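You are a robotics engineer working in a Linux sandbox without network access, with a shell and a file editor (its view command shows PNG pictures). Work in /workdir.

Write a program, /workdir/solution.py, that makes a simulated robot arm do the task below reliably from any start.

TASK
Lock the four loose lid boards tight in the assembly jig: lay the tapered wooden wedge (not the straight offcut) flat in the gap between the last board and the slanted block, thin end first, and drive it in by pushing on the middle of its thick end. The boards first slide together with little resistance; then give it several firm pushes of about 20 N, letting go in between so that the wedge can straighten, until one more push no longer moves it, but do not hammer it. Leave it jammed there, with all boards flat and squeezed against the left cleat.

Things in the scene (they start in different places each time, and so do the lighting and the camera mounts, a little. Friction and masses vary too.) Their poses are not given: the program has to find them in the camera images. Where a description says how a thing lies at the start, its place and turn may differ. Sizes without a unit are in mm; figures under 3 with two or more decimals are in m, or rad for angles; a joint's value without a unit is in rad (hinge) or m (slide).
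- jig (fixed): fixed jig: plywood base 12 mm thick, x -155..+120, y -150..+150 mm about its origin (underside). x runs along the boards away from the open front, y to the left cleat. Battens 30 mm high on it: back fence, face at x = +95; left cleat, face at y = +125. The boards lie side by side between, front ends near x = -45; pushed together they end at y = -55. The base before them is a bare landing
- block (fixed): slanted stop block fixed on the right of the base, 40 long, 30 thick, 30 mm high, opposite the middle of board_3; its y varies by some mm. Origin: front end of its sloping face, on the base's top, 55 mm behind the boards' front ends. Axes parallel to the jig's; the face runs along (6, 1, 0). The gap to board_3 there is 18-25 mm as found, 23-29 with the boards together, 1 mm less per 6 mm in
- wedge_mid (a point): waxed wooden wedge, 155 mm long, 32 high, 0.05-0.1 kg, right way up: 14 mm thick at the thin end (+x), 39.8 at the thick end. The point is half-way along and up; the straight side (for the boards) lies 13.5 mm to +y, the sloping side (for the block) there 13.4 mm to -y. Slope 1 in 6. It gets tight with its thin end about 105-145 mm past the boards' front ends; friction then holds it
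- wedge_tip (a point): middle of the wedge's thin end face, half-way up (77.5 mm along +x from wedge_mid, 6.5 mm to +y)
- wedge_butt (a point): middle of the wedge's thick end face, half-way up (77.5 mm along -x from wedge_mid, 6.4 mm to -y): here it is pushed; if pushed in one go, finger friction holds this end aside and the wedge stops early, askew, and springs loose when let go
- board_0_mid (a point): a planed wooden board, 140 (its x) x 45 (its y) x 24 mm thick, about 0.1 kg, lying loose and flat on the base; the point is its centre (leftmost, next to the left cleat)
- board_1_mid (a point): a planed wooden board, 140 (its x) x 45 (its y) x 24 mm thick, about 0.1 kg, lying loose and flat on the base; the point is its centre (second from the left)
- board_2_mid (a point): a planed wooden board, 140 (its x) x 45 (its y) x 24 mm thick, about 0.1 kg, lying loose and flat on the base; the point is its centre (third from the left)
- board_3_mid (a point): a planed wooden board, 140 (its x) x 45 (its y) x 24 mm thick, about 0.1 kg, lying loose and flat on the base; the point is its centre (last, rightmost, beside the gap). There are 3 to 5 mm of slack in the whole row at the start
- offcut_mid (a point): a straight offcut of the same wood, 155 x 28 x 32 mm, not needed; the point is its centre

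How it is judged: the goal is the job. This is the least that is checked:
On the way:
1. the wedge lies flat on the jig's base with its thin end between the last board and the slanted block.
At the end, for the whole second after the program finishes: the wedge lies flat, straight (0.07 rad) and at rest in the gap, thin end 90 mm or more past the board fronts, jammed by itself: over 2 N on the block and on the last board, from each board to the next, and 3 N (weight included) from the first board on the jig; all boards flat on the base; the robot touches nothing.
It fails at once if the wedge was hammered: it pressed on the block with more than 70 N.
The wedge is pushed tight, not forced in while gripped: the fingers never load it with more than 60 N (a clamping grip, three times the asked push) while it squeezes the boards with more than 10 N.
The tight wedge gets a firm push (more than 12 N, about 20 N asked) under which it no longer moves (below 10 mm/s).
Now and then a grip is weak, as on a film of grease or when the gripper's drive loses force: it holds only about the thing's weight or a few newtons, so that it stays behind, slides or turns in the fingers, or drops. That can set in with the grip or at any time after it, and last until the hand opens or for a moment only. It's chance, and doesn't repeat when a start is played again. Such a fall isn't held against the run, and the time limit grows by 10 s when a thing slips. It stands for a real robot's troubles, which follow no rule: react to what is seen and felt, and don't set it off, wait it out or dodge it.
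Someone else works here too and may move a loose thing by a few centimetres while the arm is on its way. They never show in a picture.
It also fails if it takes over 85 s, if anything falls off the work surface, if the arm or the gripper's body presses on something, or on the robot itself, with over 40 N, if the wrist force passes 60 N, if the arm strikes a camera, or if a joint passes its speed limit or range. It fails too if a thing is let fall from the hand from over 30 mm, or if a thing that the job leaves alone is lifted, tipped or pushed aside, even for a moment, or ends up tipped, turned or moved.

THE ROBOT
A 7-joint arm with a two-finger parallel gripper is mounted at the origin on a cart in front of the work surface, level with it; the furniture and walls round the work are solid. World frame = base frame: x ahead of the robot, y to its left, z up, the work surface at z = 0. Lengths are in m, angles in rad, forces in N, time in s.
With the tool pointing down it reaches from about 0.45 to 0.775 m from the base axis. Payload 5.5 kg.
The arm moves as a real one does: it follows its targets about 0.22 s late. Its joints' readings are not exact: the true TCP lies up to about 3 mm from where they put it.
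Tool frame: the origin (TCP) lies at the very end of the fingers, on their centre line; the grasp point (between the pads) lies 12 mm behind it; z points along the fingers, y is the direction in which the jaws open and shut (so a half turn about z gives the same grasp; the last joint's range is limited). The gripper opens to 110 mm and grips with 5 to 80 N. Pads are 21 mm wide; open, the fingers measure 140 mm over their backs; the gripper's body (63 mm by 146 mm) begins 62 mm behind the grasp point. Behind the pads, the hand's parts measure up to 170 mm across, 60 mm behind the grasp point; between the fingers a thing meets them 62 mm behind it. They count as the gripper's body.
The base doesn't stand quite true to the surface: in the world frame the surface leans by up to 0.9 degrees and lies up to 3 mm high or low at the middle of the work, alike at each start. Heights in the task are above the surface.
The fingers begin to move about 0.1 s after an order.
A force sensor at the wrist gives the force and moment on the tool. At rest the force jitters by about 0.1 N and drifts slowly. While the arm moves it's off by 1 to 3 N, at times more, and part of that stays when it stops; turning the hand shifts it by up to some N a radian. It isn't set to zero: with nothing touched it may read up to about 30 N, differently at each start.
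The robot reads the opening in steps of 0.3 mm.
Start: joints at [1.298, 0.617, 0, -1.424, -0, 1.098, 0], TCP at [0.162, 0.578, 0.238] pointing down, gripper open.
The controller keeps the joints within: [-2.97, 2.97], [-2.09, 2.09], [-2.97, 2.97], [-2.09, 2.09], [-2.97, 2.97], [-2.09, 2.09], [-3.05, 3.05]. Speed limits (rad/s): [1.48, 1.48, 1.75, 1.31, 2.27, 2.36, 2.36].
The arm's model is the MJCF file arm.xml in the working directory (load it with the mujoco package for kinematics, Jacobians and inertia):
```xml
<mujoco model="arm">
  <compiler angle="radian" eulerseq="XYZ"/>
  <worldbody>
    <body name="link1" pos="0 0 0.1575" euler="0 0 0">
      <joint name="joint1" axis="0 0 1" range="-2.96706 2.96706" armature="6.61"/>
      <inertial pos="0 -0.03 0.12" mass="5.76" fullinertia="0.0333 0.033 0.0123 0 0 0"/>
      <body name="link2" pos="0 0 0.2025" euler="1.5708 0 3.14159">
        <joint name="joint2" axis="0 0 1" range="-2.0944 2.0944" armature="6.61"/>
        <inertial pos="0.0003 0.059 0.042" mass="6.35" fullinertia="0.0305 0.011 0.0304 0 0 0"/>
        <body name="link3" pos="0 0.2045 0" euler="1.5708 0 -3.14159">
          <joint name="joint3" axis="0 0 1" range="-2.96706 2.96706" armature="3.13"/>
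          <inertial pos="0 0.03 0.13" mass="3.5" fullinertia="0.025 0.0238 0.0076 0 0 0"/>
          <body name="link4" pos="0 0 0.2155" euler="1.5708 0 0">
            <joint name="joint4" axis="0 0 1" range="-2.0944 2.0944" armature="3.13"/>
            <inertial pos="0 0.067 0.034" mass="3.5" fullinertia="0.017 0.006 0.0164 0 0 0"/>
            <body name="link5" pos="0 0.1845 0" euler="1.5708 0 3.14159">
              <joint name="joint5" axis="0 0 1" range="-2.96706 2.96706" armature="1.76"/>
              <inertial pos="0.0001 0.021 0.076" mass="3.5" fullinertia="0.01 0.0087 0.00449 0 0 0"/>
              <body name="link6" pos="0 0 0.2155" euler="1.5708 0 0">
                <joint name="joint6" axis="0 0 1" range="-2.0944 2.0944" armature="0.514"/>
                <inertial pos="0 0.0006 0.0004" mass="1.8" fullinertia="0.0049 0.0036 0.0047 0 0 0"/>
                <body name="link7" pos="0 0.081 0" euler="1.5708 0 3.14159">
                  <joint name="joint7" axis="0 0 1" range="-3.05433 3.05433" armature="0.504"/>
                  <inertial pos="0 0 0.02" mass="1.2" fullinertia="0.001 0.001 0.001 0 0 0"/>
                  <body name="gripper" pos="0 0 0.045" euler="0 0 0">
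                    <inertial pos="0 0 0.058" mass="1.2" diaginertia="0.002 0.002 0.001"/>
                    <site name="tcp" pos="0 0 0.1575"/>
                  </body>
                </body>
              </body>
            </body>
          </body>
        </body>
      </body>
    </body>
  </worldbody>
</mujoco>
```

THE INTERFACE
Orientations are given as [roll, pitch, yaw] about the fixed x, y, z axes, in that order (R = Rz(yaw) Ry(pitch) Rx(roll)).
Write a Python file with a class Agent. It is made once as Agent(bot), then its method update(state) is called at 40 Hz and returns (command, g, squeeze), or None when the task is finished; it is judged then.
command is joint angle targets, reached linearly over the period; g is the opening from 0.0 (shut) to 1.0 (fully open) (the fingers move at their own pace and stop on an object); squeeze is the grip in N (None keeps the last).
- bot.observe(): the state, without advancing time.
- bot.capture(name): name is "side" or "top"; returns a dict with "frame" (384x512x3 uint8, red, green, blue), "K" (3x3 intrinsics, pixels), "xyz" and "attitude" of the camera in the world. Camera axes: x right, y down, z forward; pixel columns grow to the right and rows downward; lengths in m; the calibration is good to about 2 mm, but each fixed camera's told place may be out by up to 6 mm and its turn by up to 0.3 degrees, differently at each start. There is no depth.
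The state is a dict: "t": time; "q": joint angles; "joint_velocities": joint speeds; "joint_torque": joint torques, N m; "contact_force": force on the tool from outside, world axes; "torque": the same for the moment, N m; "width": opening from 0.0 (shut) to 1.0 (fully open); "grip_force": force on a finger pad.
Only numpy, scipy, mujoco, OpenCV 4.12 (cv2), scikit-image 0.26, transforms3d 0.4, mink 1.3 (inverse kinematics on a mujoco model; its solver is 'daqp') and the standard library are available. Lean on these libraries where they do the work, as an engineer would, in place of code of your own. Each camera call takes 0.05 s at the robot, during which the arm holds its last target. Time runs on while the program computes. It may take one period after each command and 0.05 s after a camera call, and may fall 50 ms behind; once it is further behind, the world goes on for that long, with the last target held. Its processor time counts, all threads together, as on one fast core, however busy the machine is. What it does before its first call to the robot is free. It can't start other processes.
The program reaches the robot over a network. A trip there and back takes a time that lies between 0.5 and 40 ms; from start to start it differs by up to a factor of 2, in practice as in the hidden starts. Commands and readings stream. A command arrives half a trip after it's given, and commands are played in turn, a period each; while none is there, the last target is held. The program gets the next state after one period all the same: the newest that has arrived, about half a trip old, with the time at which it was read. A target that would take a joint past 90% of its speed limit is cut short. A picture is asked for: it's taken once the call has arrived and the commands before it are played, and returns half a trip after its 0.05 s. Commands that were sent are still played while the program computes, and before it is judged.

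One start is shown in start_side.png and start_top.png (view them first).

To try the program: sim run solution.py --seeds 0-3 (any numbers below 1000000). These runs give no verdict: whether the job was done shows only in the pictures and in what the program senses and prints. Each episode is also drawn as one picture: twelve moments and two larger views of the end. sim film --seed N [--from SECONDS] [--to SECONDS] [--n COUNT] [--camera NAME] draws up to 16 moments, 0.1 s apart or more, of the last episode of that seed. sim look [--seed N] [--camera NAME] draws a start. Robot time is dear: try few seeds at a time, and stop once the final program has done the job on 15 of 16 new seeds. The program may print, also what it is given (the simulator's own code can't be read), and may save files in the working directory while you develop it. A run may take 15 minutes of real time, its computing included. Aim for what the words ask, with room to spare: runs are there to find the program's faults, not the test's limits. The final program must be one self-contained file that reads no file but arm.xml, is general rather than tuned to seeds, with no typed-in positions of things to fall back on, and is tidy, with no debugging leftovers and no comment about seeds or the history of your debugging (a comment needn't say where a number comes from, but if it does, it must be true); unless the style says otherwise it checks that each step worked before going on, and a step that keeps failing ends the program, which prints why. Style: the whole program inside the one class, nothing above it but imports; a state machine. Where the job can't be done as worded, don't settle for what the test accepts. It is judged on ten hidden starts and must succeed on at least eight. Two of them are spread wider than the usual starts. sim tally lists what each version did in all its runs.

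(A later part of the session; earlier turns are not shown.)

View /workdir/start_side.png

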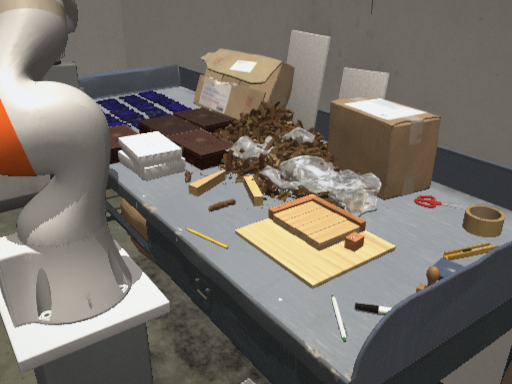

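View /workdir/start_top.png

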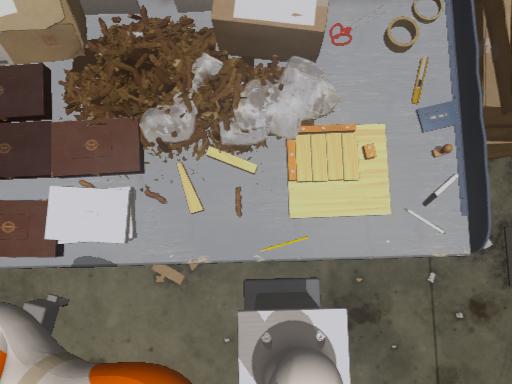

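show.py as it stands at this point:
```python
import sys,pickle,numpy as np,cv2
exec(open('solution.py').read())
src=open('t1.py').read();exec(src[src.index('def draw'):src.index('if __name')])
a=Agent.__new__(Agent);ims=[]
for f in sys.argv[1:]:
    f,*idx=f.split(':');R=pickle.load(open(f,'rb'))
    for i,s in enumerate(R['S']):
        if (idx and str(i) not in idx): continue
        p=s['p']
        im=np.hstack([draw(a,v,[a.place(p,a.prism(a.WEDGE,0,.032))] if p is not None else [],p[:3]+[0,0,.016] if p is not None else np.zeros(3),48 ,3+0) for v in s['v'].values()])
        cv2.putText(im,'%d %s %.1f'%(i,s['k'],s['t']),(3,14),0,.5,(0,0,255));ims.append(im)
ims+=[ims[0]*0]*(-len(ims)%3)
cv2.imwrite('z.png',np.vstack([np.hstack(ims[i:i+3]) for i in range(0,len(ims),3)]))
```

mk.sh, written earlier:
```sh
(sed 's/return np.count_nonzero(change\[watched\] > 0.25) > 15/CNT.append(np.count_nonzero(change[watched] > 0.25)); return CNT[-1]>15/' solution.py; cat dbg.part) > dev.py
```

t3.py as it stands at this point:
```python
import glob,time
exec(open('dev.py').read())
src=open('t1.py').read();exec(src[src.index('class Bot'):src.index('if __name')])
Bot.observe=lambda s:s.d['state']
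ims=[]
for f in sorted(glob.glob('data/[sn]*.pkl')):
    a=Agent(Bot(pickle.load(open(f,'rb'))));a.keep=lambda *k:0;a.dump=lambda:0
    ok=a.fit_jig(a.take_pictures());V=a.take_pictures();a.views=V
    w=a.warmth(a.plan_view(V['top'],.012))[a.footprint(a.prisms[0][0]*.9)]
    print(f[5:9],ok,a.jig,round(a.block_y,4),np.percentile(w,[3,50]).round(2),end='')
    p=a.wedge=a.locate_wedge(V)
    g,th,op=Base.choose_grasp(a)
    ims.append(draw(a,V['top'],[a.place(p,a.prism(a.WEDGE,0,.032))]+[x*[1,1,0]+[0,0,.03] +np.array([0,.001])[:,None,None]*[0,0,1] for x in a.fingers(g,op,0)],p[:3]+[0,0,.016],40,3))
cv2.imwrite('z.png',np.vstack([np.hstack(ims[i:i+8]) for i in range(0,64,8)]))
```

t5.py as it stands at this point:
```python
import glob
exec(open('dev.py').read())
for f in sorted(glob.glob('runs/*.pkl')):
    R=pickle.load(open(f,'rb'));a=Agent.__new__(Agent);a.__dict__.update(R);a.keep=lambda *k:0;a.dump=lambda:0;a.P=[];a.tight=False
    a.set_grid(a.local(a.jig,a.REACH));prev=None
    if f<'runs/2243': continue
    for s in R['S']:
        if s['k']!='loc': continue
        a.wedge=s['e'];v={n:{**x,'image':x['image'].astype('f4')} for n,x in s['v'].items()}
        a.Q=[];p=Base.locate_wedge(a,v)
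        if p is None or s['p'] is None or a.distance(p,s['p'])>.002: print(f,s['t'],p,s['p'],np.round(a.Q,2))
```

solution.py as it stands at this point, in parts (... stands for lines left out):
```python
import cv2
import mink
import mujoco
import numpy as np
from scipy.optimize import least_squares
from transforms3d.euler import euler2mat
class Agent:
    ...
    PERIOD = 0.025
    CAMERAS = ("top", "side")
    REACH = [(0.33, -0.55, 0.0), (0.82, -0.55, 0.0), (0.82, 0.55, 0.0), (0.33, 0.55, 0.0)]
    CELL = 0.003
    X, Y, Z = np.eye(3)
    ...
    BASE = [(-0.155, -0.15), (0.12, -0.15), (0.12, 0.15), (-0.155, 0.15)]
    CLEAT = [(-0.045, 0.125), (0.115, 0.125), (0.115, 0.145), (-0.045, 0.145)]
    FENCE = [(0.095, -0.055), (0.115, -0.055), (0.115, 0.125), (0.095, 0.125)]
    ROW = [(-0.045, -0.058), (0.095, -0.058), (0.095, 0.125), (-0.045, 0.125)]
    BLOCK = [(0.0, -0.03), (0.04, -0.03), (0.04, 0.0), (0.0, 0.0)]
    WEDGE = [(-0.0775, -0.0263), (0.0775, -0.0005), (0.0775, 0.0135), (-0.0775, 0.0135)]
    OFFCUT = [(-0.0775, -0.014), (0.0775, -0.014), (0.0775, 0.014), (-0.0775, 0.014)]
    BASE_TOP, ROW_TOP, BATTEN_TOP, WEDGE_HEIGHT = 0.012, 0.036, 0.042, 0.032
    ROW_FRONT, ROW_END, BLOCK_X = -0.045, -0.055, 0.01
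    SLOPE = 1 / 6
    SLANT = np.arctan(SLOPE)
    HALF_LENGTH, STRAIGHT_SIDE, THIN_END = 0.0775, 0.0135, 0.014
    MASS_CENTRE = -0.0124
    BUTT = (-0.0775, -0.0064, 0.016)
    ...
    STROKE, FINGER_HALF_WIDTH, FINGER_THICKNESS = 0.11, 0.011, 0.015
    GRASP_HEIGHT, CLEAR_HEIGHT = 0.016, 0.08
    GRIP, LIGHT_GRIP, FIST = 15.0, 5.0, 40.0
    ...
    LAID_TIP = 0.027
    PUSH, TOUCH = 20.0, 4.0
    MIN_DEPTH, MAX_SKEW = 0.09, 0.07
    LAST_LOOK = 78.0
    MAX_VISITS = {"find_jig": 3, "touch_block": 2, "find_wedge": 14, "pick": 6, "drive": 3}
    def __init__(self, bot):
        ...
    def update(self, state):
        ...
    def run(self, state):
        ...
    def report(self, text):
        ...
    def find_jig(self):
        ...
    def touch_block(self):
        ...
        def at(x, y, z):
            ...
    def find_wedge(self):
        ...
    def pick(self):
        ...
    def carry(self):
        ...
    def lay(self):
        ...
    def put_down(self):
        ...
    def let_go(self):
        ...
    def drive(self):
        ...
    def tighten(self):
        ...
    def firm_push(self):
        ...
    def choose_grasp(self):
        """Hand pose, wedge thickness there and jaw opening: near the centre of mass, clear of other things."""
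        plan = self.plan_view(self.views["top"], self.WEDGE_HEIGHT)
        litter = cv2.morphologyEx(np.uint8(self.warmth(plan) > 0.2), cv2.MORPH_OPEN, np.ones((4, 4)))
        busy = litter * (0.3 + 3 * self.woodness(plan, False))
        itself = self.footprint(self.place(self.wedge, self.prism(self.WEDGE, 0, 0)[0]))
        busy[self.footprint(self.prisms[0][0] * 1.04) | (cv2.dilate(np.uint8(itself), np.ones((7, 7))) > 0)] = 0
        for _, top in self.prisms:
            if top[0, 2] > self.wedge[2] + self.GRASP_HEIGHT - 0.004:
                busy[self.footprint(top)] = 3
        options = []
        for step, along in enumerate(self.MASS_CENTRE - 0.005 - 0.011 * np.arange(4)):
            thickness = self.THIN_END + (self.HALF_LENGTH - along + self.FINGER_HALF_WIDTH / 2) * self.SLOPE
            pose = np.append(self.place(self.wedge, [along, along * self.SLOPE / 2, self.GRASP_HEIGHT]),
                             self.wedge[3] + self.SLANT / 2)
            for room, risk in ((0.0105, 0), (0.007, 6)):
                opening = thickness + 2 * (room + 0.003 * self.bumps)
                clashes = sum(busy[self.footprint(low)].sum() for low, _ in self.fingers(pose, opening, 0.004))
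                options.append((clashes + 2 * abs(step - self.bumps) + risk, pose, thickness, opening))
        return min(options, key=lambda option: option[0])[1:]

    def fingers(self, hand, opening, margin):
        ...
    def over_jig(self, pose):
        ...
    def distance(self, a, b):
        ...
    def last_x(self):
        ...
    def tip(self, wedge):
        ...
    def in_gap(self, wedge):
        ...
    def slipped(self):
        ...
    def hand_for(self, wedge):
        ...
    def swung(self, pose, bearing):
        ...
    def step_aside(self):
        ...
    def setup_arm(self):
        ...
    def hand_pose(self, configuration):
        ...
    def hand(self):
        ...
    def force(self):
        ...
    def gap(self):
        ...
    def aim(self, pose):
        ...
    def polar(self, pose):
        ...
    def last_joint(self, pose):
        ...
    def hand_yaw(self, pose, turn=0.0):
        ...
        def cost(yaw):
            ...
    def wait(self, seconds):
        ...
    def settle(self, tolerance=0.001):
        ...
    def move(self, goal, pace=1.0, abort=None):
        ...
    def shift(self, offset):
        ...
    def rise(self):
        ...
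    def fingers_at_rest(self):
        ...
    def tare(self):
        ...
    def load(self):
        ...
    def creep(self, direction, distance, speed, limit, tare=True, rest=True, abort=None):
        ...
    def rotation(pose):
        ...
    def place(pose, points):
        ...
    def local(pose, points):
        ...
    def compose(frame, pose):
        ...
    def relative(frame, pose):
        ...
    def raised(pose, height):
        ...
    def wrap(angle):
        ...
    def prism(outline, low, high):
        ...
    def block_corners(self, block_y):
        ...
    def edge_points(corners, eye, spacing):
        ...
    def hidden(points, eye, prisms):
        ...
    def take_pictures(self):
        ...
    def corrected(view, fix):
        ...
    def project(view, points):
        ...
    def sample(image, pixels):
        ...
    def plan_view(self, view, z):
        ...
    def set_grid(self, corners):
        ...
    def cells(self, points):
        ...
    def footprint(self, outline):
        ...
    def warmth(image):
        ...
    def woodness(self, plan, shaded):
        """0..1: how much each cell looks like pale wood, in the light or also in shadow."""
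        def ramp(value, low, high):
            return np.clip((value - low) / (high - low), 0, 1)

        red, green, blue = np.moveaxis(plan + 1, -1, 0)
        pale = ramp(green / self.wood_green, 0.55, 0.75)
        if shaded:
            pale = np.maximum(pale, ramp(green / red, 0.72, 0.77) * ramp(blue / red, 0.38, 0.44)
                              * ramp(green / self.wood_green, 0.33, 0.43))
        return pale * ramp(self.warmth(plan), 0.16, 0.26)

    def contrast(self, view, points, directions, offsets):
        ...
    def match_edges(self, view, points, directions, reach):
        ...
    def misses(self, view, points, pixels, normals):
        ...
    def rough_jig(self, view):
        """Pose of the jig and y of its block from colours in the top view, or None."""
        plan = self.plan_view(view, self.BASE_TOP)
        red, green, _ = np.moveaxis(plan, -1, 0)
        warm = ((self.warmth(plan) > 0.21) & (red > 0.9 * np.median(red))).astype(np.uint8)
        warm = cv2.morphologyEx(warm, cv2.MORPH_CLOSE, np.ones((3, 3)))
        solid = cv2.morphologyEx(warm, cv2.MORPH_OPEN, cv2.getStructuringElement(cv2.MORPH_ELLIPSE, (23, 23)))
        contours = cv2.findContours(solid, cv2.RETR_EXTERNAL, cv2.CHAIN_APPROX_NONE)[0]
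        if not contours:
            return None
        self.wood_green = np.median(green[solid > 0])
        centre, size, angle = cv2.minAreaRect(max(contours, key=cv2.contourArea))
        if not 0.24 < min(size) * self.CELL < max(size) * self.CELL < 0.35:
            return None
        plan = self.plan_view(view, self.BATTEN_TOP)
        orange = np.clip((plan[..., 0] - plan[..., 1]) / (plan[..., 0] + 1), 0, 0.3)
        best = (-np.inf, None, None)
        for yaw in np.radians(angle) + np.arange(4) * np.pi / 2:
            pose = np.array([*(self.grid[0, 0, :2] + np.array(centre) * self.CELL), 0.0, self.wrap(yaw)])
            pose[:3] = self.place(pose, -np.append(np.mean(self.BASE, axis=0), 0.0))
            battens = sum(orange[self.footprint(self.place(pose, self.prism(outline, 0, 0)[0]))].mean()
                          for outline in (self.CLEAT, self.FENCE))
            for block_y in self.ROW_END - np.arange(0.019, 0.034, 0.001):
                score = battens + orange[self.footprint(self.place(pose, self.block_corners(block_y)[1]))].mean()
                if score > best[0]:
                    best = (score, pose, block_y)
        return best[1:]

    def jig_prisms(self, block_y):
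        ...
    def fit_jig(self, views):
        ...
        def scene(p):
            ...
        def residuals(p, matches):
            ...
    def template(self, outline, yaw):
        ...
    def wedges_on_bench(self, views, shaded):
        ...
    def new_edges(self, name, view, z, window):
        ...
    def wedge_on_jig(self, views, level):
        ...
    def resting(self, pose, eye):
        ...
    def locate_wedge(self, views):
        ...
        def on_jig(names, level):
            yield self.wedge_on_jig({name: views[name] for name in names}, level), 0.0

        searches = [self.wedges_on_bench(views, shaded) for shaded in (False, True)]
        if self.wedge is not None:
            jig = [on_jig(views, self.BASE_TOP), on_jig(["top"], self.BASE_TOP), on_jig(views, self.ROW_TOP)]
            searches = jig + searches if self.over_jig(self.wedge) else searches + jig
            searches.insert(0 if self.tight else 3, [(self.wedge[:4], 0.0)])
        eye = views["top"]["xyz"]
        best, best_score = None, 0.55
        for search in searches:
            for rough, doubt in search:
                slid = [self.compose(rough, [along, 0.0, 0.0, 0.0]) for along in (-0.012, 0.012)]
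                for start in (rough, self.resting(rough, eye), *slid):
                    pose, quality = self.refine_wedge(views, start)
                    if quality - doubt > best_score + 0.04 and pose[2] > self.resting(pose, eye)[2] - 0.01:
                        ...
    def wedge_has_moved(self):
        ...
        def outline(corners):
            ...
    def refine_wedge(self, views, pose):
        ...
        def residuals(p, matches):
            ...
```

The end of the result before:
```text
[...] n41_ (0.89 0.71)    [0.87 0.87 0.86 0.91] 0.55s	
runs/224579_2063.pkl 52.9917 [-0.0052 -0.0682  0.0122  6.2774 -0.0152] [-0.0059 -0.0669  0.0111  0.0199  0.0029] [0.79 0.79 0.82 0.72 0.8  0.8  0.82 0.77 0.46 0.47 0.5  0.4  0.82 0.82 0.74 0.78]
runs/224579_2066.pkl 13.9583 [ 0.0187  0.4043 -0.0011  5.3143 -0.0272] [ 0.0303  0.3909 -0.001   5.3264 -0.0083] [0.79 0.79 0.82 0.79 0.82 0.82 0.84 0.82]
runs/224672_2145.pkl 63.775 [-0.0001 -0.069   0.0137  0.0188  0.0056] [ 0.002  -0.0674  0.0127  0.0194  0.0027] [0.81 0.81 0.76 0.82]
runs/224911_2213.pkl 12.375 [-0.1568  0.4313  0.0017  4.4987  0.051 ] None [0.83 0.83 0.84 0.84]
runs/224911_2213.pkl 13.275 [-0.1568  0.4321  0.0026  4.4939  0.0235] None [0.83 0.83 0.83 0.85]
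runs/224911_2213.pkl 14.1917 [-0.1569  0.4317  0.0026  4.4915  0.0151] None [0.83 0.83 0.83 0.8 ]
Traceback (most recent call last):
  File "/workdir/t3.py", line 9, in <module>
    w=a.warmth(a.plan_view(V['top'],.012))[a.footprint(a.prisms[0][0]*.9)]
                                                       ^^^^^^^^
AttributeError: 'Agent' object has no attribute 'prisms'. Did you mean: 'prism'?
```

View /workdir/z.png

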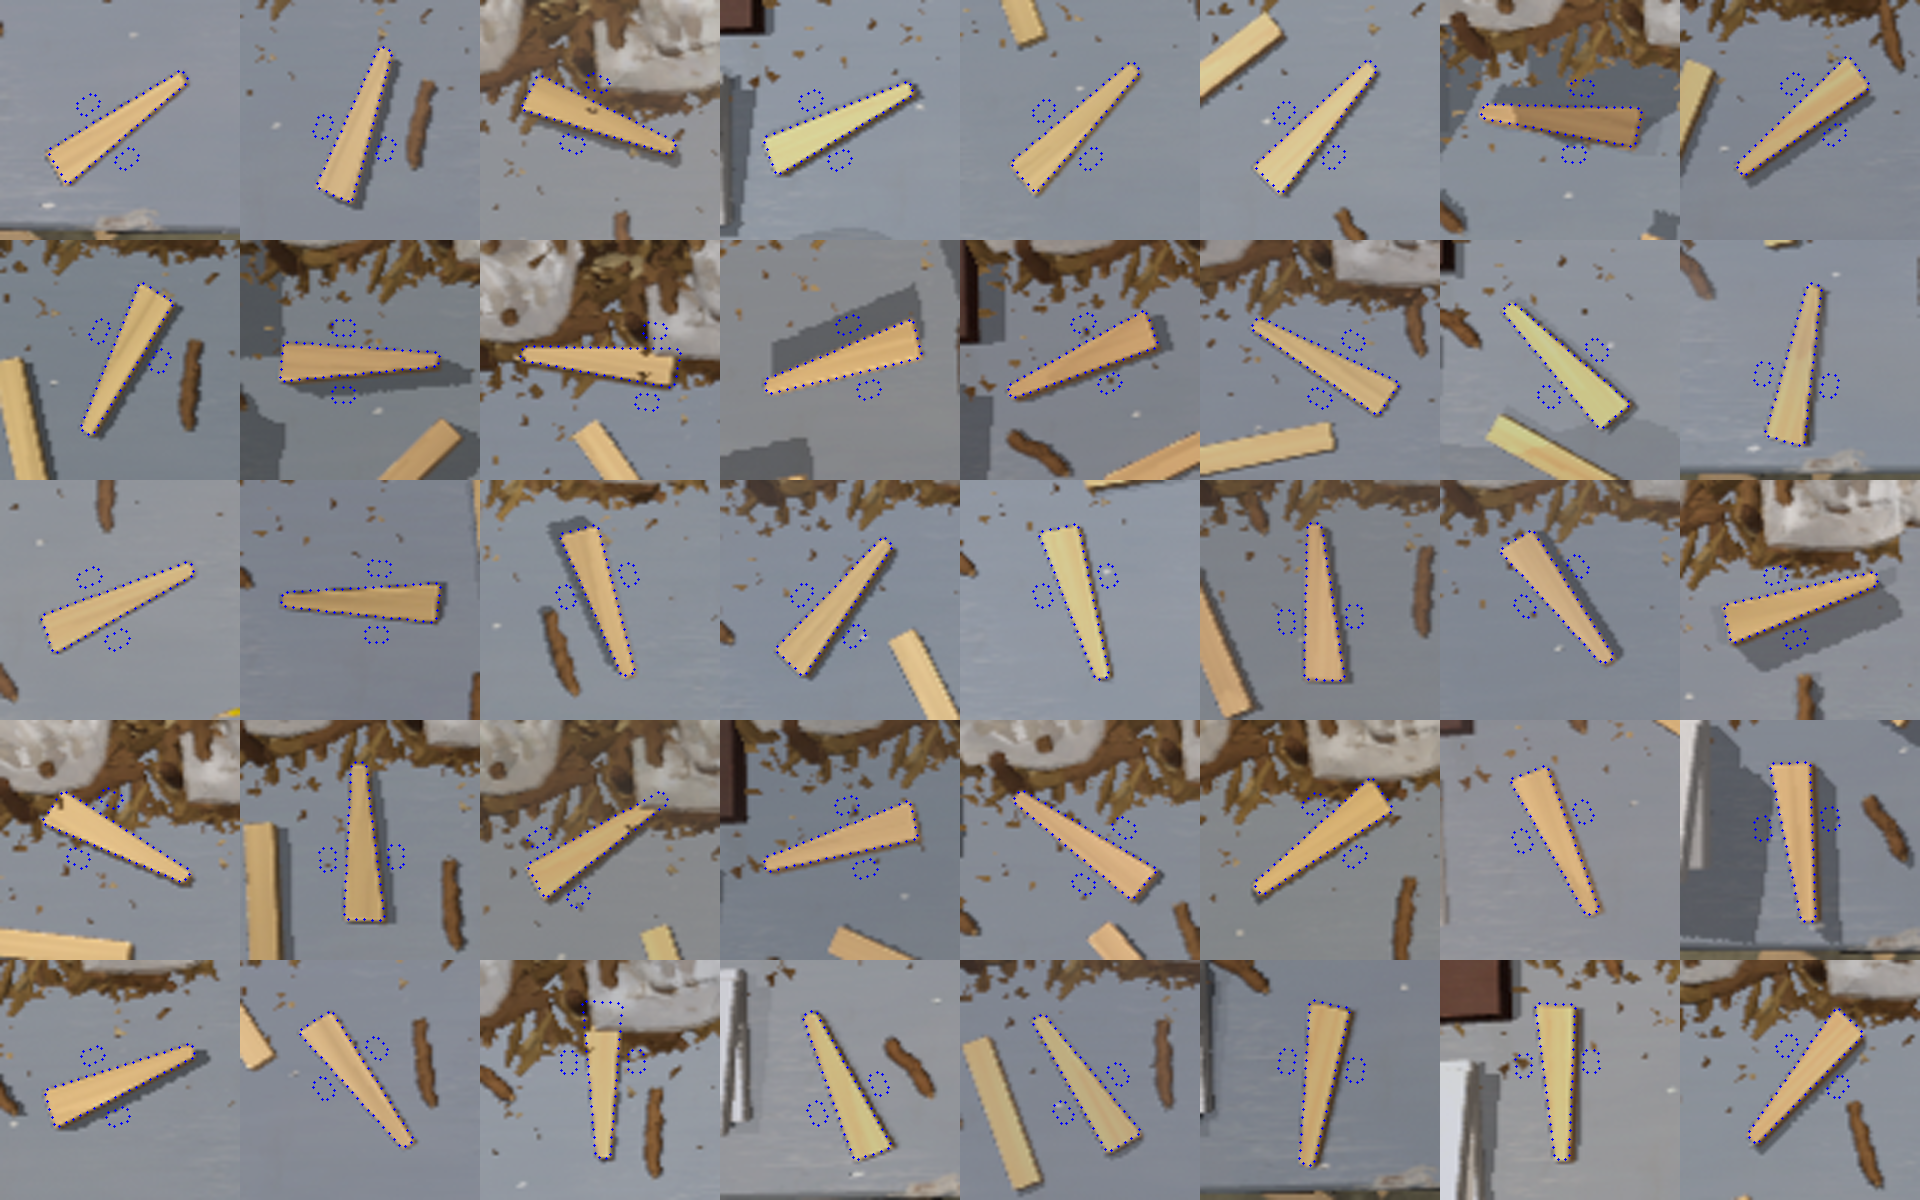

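```bash
cd /workdir; cat > t6.py <<'E'
import glob,pickle
exec(open('solution.py').read())
src=open('t1.py').read();exec(src[src.index('class Bot'):src.index('if __name')])
Bot.observe=lambda s:s.d['state']
ims=[]
for f in sorted(glob.glob('data/[sn]*.pkl')):
    a=Agent(Bot(pickle.load(open(f,'rb'))));V=a.take_pictures();ok=a.fit_jig(V)
    if not ok:
        print(f,a.rough_jig(V['top']));p=a.plan_view(V['top'],.012)
        ims.append(np.hstack([p[...,::-1],np.dstack([(a.warmth(p)>.21)*255,(p[...,0]>.9*np.median(p[...,0]))*255,p[...,0]*0])]).astype('u1'))
if ims:cv2.imwrite('z.png',cv2.resize(np.hstack(ims),None,fx=2,fy=2))
E
python t6.py;  python show.py runs/224579_2066.pkl:0; cp z.png z2.png; python t6.py >/dev/null
```

View /workdir/z.png

View /workdir/z2.png

```text
data/n42_2330.pkl None
data/n59_2470.pkl None
```

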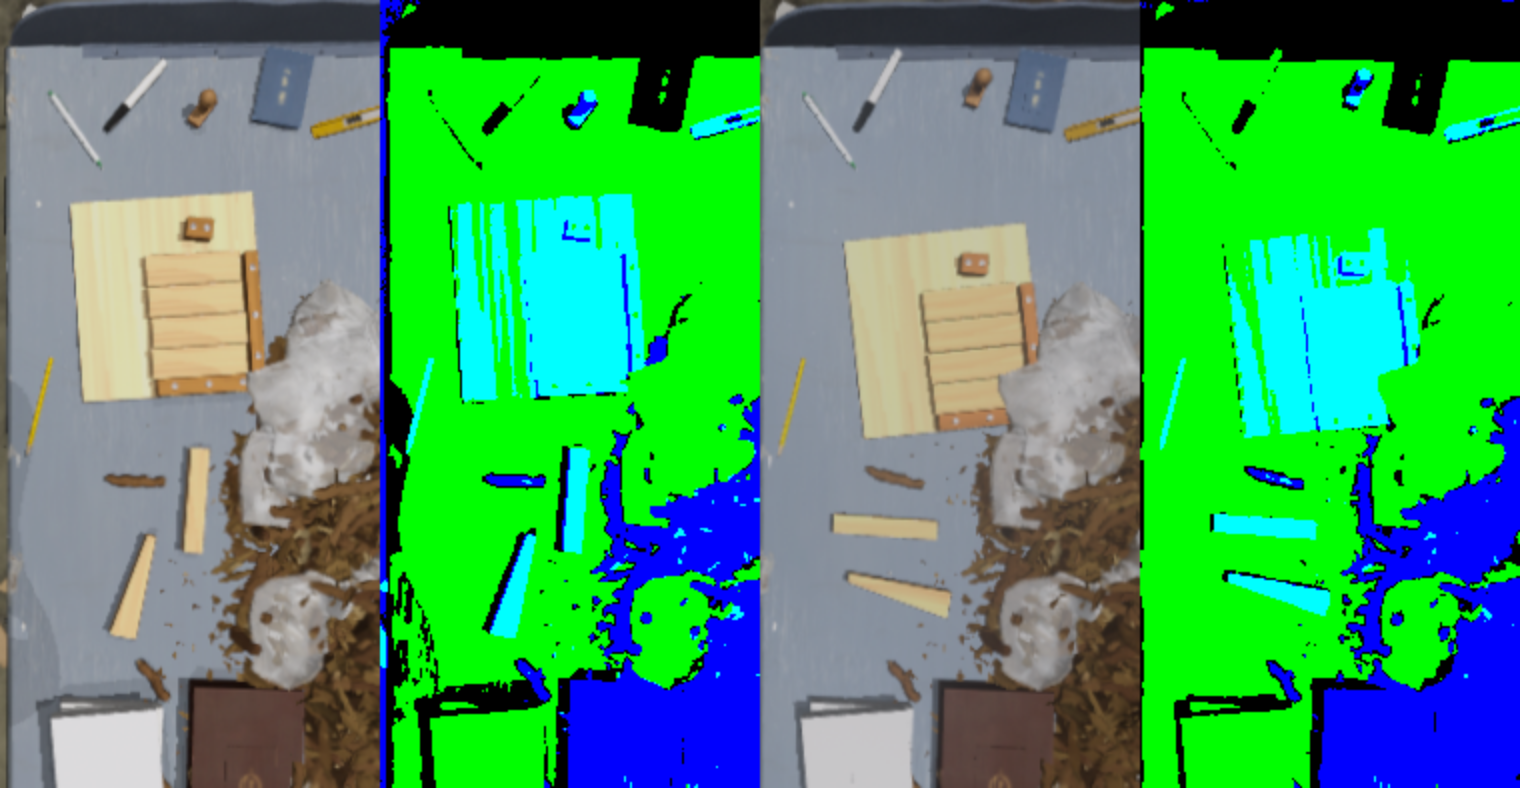

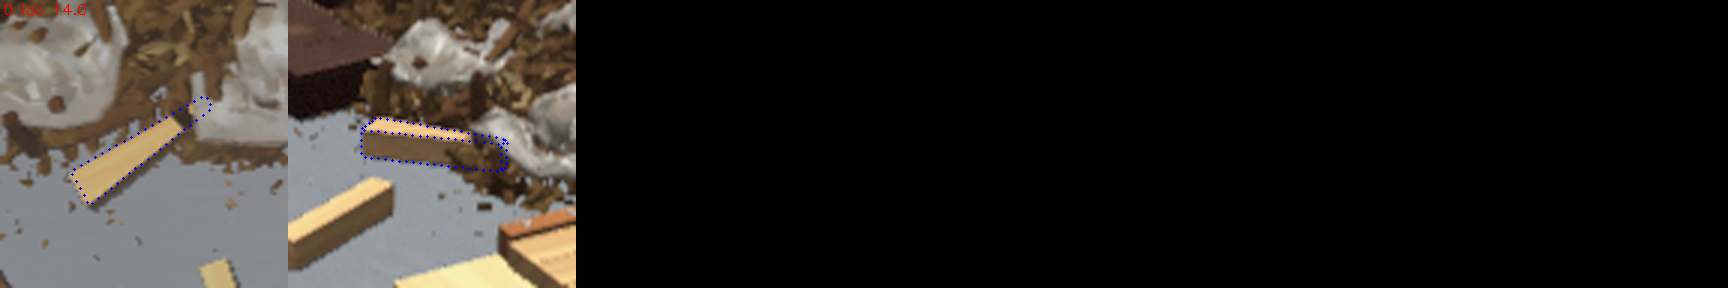

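```bash
cd /workdir; python - <<'E'
exec(open('ed.py').read())
between("        red, green, _ = np.moveaxis(plan","        plan = self.plan_view(view, self.BATTEN_TOP)",'''        warmth, bright = self.warmth(plan), plan[..., 0] > 0.9 * np.median(plan[..., 0])
        disc = cv2.getStructuringElement(cv2.MORPH_ELLIPSE, (23, 23))
        slabs = []
        for threshold in np.arange(0.06, 0.28, 0.03):
            mask = cv2.morphologyEx(np.uint8(bright & (warmth > threshold)), cv2.MORPH_CLOSE, np.ones((3, 3)))
            mask = cv2.morphologyEx(mask, cv2.MORPH_OPEN, disc)
            for contour in cv2.findContours(mask, cv2.RETR_EXTERNAL, cv2.CHAIN_APPROX_NONE)[0]:
                box = cv2.minAreaRect(contour)
                slabs.append((np.abs(np.sort(box[1]) * self.CELL - np.ptp(self.BASE, axis=0)).sum(), box))
        error, box = min(slabs, key=lambda slab: slab[0], default=(np.inf, None))
        if error > 0.04:
            return None
        centre, _, angle = box
        inside = self.footprint(cv2.boxPoints(box) * self.CELL + self.grid[0, 0, :2])
        self.wood_green, self.wood_warmth = np.median(plan[inside, 1]), np.median(warmth[inside])
''')
rep("ramp(self.warmth(plan), 0.16, 0.26)","ramp(self.warmth(plan) / self.wood_warmth, 0.42, 0.68)")
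rep("self.warmth(plan) > 0.2)","self.warmth(plan) > 0.5 * self.wood_warmth)")
between("                slid = [","                    pose, quality","                for start in (rough, self.resting(rough, eye)):\n")
save()
E
sed -i "s/'grid','wood_green'/'grid','wood_green','wood_warmth'/" dbg.part; sed -i 's/a.tight=False/a.tight=False;a.wood_warmth=R.get("wood_warmth",.35)/' t5.py
sh mk.sh; sed -i 's/^\( *\)yield wedge\[1:\], /\1print("(%.2f %.2f)"%(wedge[0],offcut[0]),end="");yield wedge[1:], /' dev.py; OMP_NUM_THREADS=1 python t3.py | sed 's/locate \[[^]]*\]//' ; sh mk.sh; python t5.py
```

View /workdir/z.png

```text
n13_ True [ 0.5616 -0.0977 -0.004   0.0237 -0.0046  0.0076] -0.0787 [0.32 0.35](0.89 0.70)    [0.94 0.94] 0.44s
n14_ True [ 0.5734 -0.1689 -0.0047 -0.0508 -0.0003  0.0031] -0.0807 [0.31 0.35](0.88 0.71)    [0.94 0.94] 0.44s
n15_ True [ 0.5829 -0.1234 -0.0058 -0.1165  0.0018  0.0067] -0.0796 [0.13 0.36](0.87 0.68)    [0.86 0.86] 0.44s
n16_ True [ 0.5985 -0.1747 -0.0012  0.0972  0.0004  0.0105] -0.0834 [0.24 0.3 ](0.92 0.72)    [0.98 0.98] 0.44s
n17_ True [ 0.5804 -0.106  -0.0042 -0.0959  0.0039  0.0048] -0.0787 [0.06 0.35](0.85 0.71)(0.69 0.65)    [0.98 0.98 0.71 0.71] 0.50s
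n18_ True [ 0.5875 -0.066  -0.0064 -0.0032 -0.0029 -0.0036] -0.0808 [0.05 0.32](0.88 0.71)    [0.98 0.98] 0.45s
n19_ True [ 0.568  -0.1796 -0.0052 -0.004  -0.0019  0.0095] -0.0811 [0.31 0.37](0.67 0.60)    [0.93 0.93] 0.57s
n20_ True [ 0.5744 -0.1235 -0.0033  0.0619 -0.0045  0.0053] -0.083 [0.27 0.36](0.86 0.72)    [0.89 0.89] 0.45s
n21_ True [ 0.5896 -0.1183 -0.0005 -0.0381  0.0002  0.0106] -0.0822 [0.08 0.36](0.89 0.70)    [0.98 0.98] 0.44s
n22_ True [ 0.5825 -0.1331 -0.0003  0.0001 -0.0001  0.    ] -0.0791 [0.23 0.41](0.84 0.68)    [0.94 0.94] 0.58s
n23_ True [ 0.5758 -0.091  -0.0036 -0.0403 -0.0016  0.0092] -0.0817 [0.07 0.36](0.81 0.70)    [0.91 0.91] 0.44s
n24_ True [ 0.5586 -0.1645 -0.0016  0.048  -0.0018  0.0084] -0.0823 [0.38 0.43](0.79 0.69)    [0.94 0.94] 0.44s
n25_ True [ 0.5645 -0.0918 -0.0008 -0.1227  0.0001  0.0099] -0.0774 [0.31 0.36](0.90 0.72)    [0.96 0.96] 0.45s
n26_ True [ 0.5753 -0.1624 -0.0023  0.0305 -0.0015  0.0109] -0.0782 [0.28 0.33](0.91 0.73)    [1. 1.] 0.45s
n27_ True [ 0.5484 -0.1308 -0.0035  0.057   0.0002  0.005 ] -0.0805 [0.29 0.36](0.89 0.72)    [0.98 0.98] 0.59s
n28_ True [ 0.5673 -0.0124 -0.0013  0.0832 -0.0018  0.0087] -0.0827 [0.04 0.33](0.90 0.71)    [0.98 0.98] 0.45s
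n29_ True [ 0.5644 -0.0852 -0.0016  0.1182 -0.0066  0.0079] -0.0807 [0.27 0.35](0.85 0.71)    [0.98 0.98] 0.45s
n30_ True [ 0.5907 -0.0803 -0.0014 -0.0737  0.0006  0.0088] -0.0824 [0.05 0.35](0.91 0.69)    [0.97 0.97] 0.45s
n31_ True [ 0.5766 -0.1613 -0.0037 -0.034  -0.0047  0.0174] -0.082 [0.34 0.37](0.88 0.71)    [0.99 0.99] 0.44s
n32_ True [ 0.5907 -0.0975 -0.0012 -0.093   0.0017  0.0099] -0.0823 [0.03 0.32](0.85 0.72)    [0.98 0.98] 0.44s
n33_ True [ 0.5847 -0.1837 -0.0058  0.0431 -0.0036  0.0073] -0.0809 [0.26 0.33](0.83 0.71)    [0.98 0.98] 0.43s
n34_ True [ 0.5632 -0.1584 -0.0022 -0.0732 -0.0016  0.0079] -0.0805 [0.32 0.36](0.85 0.67)    [0.98 0.98] 0.44s
n35_ True [ 0.5812 -0.1548 -0.0033  0.0262 -0.0026  0.0073] -0.0777 [0.3  0.32](0.87 0.71)    [1. 1.] 0.44s
n36_ True [ 0.5789 -0.1552 -0.0008 -0.0787  0.0025  0.0102] -0.0786 [0.34 0.39](0.85 0.70)    [0.95 0.95] 0.57s
n37_ True [ 0.5633 -0.1263 -0.0062  0.0654 -0.0022  0.0078] -0.0777 [0.32 0.34](0.88 0.69)    [0.97 0.97] 0.44s
n38_ True [ 0.5621 -0.1334 -0.0007  0.1295 -0.0053  0.0083] -0.0828 [0.29 0.34](0.85 0.69)    [0.9 0.9] 0.45s
n39_ True [ 0.5702 -0.1418 -0.0009 -0.0822 -0.0007  0.0103] -0.0783 [0.29 0.36](0.82 0.65)    [0.95 0.95] 0.46s
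n40_ True [ 0.556  -0.0702 -0.0021  0.1103 -0.0036  0.0043] -0.0796 [0.34 0.36](0.83 0.68)    [0.97 0.97] 0.44s
n41_ True [ 0.5949 -0.189  -0.0003  0.1129 -0.0002  0.0019] -0.0789 [0.3  0.38](0.88 0.71)    [0.86 0.86] 0.46s
n42_ True [ 0.5558 -0.1471 -0.0024 -0.0705 -0.0087 -0.0044] -0.0809 [0.16 0.3 ](0.86 0.71)    [0.94 0.94] 0.44s
n43_ True [ 0.5804 -0.1271 -0.0016 -0.0649 -0.0001  0.0062] -0.0788 [0.34 0.38](0.84 0.68)    [0.87 0.87] 0.44s
n44_ True [ 0.5883 -0.106  -0.0062  0.0164 -0.0007  0.0075] -0.0815 [0.09 0.38](0.85 0.72)    [0.99 0.99] 0.44s
n45_ True [ 0.5501 -0.0034 -0.001   0.0364  0.0021  0.0024] -0.0782 [0.33 0.36](0.83 0.68)    [0.93 0.93] 0.44s
n46_ True [ 0.5843 -0.1072 -0.0029  0.0094  0.0007  0.0053] -0.0793 [0.1  0.35](0.87 0.72)    [0.99 0.99] 0.45s
n47_ True [ 0.5671 -0.0748 -0.0045  0.1077 -0.0062  0.0084] -0.082 [0.3  0.36](0.84 0.68)    [0.99 0.99] 0.45s
n48_ True [ 0.6201 -0.2228 -0.0038  0.094   0.0015  0.0059] -0.0796 [0.34 0.38](0.88 0.70)    [0.97 0.97] 0.45s
n49_ True [ 0.5784 -0.1253 -0.0027  0.0031 -0.0012  0.0096] -0.0813 [0.21 0.32](0.86 0.73)    [0.96 0.96] 0.47s
n50_ True [ 0.5746 -0.1821 -0.0028  0.0325 -0.0056  0.0115] -0.0803 [0.33 0.39](0.85 0.67)    [0.98 0.98] 0.44s
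n51_ True [ 0.5649 -0.0755 -0.0009  0.0481 -0.0055  0.0105] -0.0819 [0.29 0.37](0.89 0.71)    [0.9 0.9] 0.44s
n52_ True [ 0.5509 -0.0231 -0.0015  0.0565 -0.0048  0.0011] -0.0784 [0.32 0.34](0.72 0.66)(0.60 0.48)    [0.95 0.95 0.84 0.84] 0.50s
n53_ True [ 0.5434 -0.1541 -0.0043 -0.1233 -0.0032  0.0087] -0.0822 [0.31 0.33](0.85 0.71)    [0.98 0.98] 0.45s
n54_ True [ 0.55   -0.1222 -0.0038 -0.0208 -0.0042  0.0064] -0.081 [0.29 0.36](0.87 0.72)    [0.93 0.93] 0.44s
n55_ True [ 0.589  -0.1057 -0.0025  0.0217 -0.0022  0.007 ] -0.0816 [0.1  0.34](0.85 0.70)    [0.98 0.98] 0.43s
n56_ True [ 0.5841 -0.0861 -0.0015  0.0623 -0.0069  0.0084] -0.0801 [0.16 0.33](0.87 0.71)    [0.98 0.98] 0.31s
n57_ True [ 0.5587 -0.1785 -0.002   0.0072 -0.0026  0.0075] -0.079 [0.33 0.37](0.82 0.70)    [1. 1.] 0.43s
n58_ True [ 0.5584 -0.0693 -0.001   0.0814 -0.0027  0.0094] -0.0802 [0.29 0.37](0.85 0.70)    [0.98 0.98] 0.44s
n59_ True [ 0.5869 -0.0965 -0.0035 -0.0994 -0.0002  0.0075] -0.0795 [0.03 0.27](0.90 0.73)    [0.98 0.98] 0.44s
n60_ True [ 0.5473 -0.0982 -0.002  -0.055  -0.0031  0.01  ] -0.081 [0.24 0.33](0.86 0.67)    [0.98 0.98] 0.43s
n61_ True [ 0.5646 -0.0709 -0.0049  0.0586 -0.0018  0.0067] -0.0773 [0.22 0.33](0.88 0.73)    [0.95 0.95] 0.43s
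n62_ True [ 0.5842 -0.1071 -0.0017  0.0394  0.0003  0.0056] -0.0821 [0.1  0.38](0.89 0.71)    [0.99 0.99] 0.43s
n63_ True [ 0.5565 -0.0516 -0.0016 -0.0616 -0.0006  0.0036] -0.0809 [0.25 0.32](0.87 0.68)    [0.98 0.98] 0.31s
n64_ True [ 0.572  -0.1052 -0.0037  0.0622 -0.0029  0.0028] -0.0798 [0.36 0.38](0.88 0.70)    [0.89 0.89] 0.44s
s0.p True [ 0.5812 -0.1507 -0.0032 -0.1261  0.0025  0.0126] -0.0777 [0.32 0.34](0.89 0.71)    [0.98 0.98] 0.43s
s1.p True [ 0.5686 -0.129  -0.005   0.1168 -0.0032  0.0069] -0.0816 [0.36 0.39](0.86 0.71)    [0.95 0.95] 0.43s
s10. True [ 0.5758 -0.1417 -0.0033 -0.0888 -0.0012  0.0132] -0.0825 [0.32 0.35](0.82 0.70)    [0.98 0.98] 0.44s
s11. True [ 0.5361 -0.129  -0.0023 -0.118  -0.0033  0.0068] -0.0789 [0.33 0.38](0.89 0.71)    [0.98 0.98] 0.44s
s2.p True [ 0.5422 -0.1624 -0.0005 -0.1057 -0.0007  0.0106] -0.0769 [0.31 0.38](0.90 0.70)    [0.97 0.97] 0.43s
s3.p True [ 0.6212 -0.222  -0.0038  0.0228 -0.0025  0.0017] -0.0811 [0.33 0.35](0.86 0.71)    [0.99 0.99] 0.44s
s4.p True [ 0.5575 -0.1658 -0.0061 -0.1064  0.0014  0.0124] -0.0814 [0.2 0.3](0.71 0.61)(0.71 0.57)    [0.77 0.77 0.7  0.7 ] 1.28s
s5.p True [ 0.5855 -0.0937 -0.0021 -0.0541  0.0007  0.0104] -0.0812 [0.06 0.34](0.84 0.71)    [0.99 0.99] 0.45s
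s6.p True [ 0.5547 -0.1422 -0.0016 -0.0323 -0.004   0.0094] -0.08 [0.25 0.32](0.85 0.72)    [0.96 0.96] 0.44s
s7.p True [ 0.5792 -0.0796 -0.0024 -0.0689 -0.0003  0.0052] -0.0768 [0.06 0.34](0.89 0.68)    [1. 1.] 0.43s
s8.p True [ 0.5586 -0.132  -0.0024  0.076   0.0001  0.0067] -0.0813 [0.27 0.32](0.86 0.69)    [0.95 0.95] 0.43s
s9.p True [ 0.5538 -0.0656 -0.0022  0.0714  0.0001  0.0082] -0.0771 [0.23 0.36](0.88 0.72)    [0.98 0.98] 0.43s
runs/224579_2063.pkl 52.9917 [-0.0052 -0.0682  0.0122  6.2774 -0.0152] [-0.0059 -0.0669  0.0111  0.0199  0.0029] [0.79 0.79 0.8  0.8  0.46 0.47 0.82 0.82]
runs/224672_2145.pkl 63.775 [-0.0001 -0.069   0.0137  0.0188  0.0056] [ 0.002  -0.0674  0.0127  0.0194  0.0027] [0.81 0.81]
runs/224911_2213.pkl 12.375 [-0.1567  0.4313  0.0016  4.4986  0.0514] None [0.82 0.82]
runs/224911_2213.pkl 13.275 [-0.1568  0.4321  0.0026  4.4939  0.0235] None [0.83 0.83]
runs/224911_2213.pkl 14.1917 [-0.1569  0.4317  0.0026  4.4915  0.0151] None [0.83 0.83]
```

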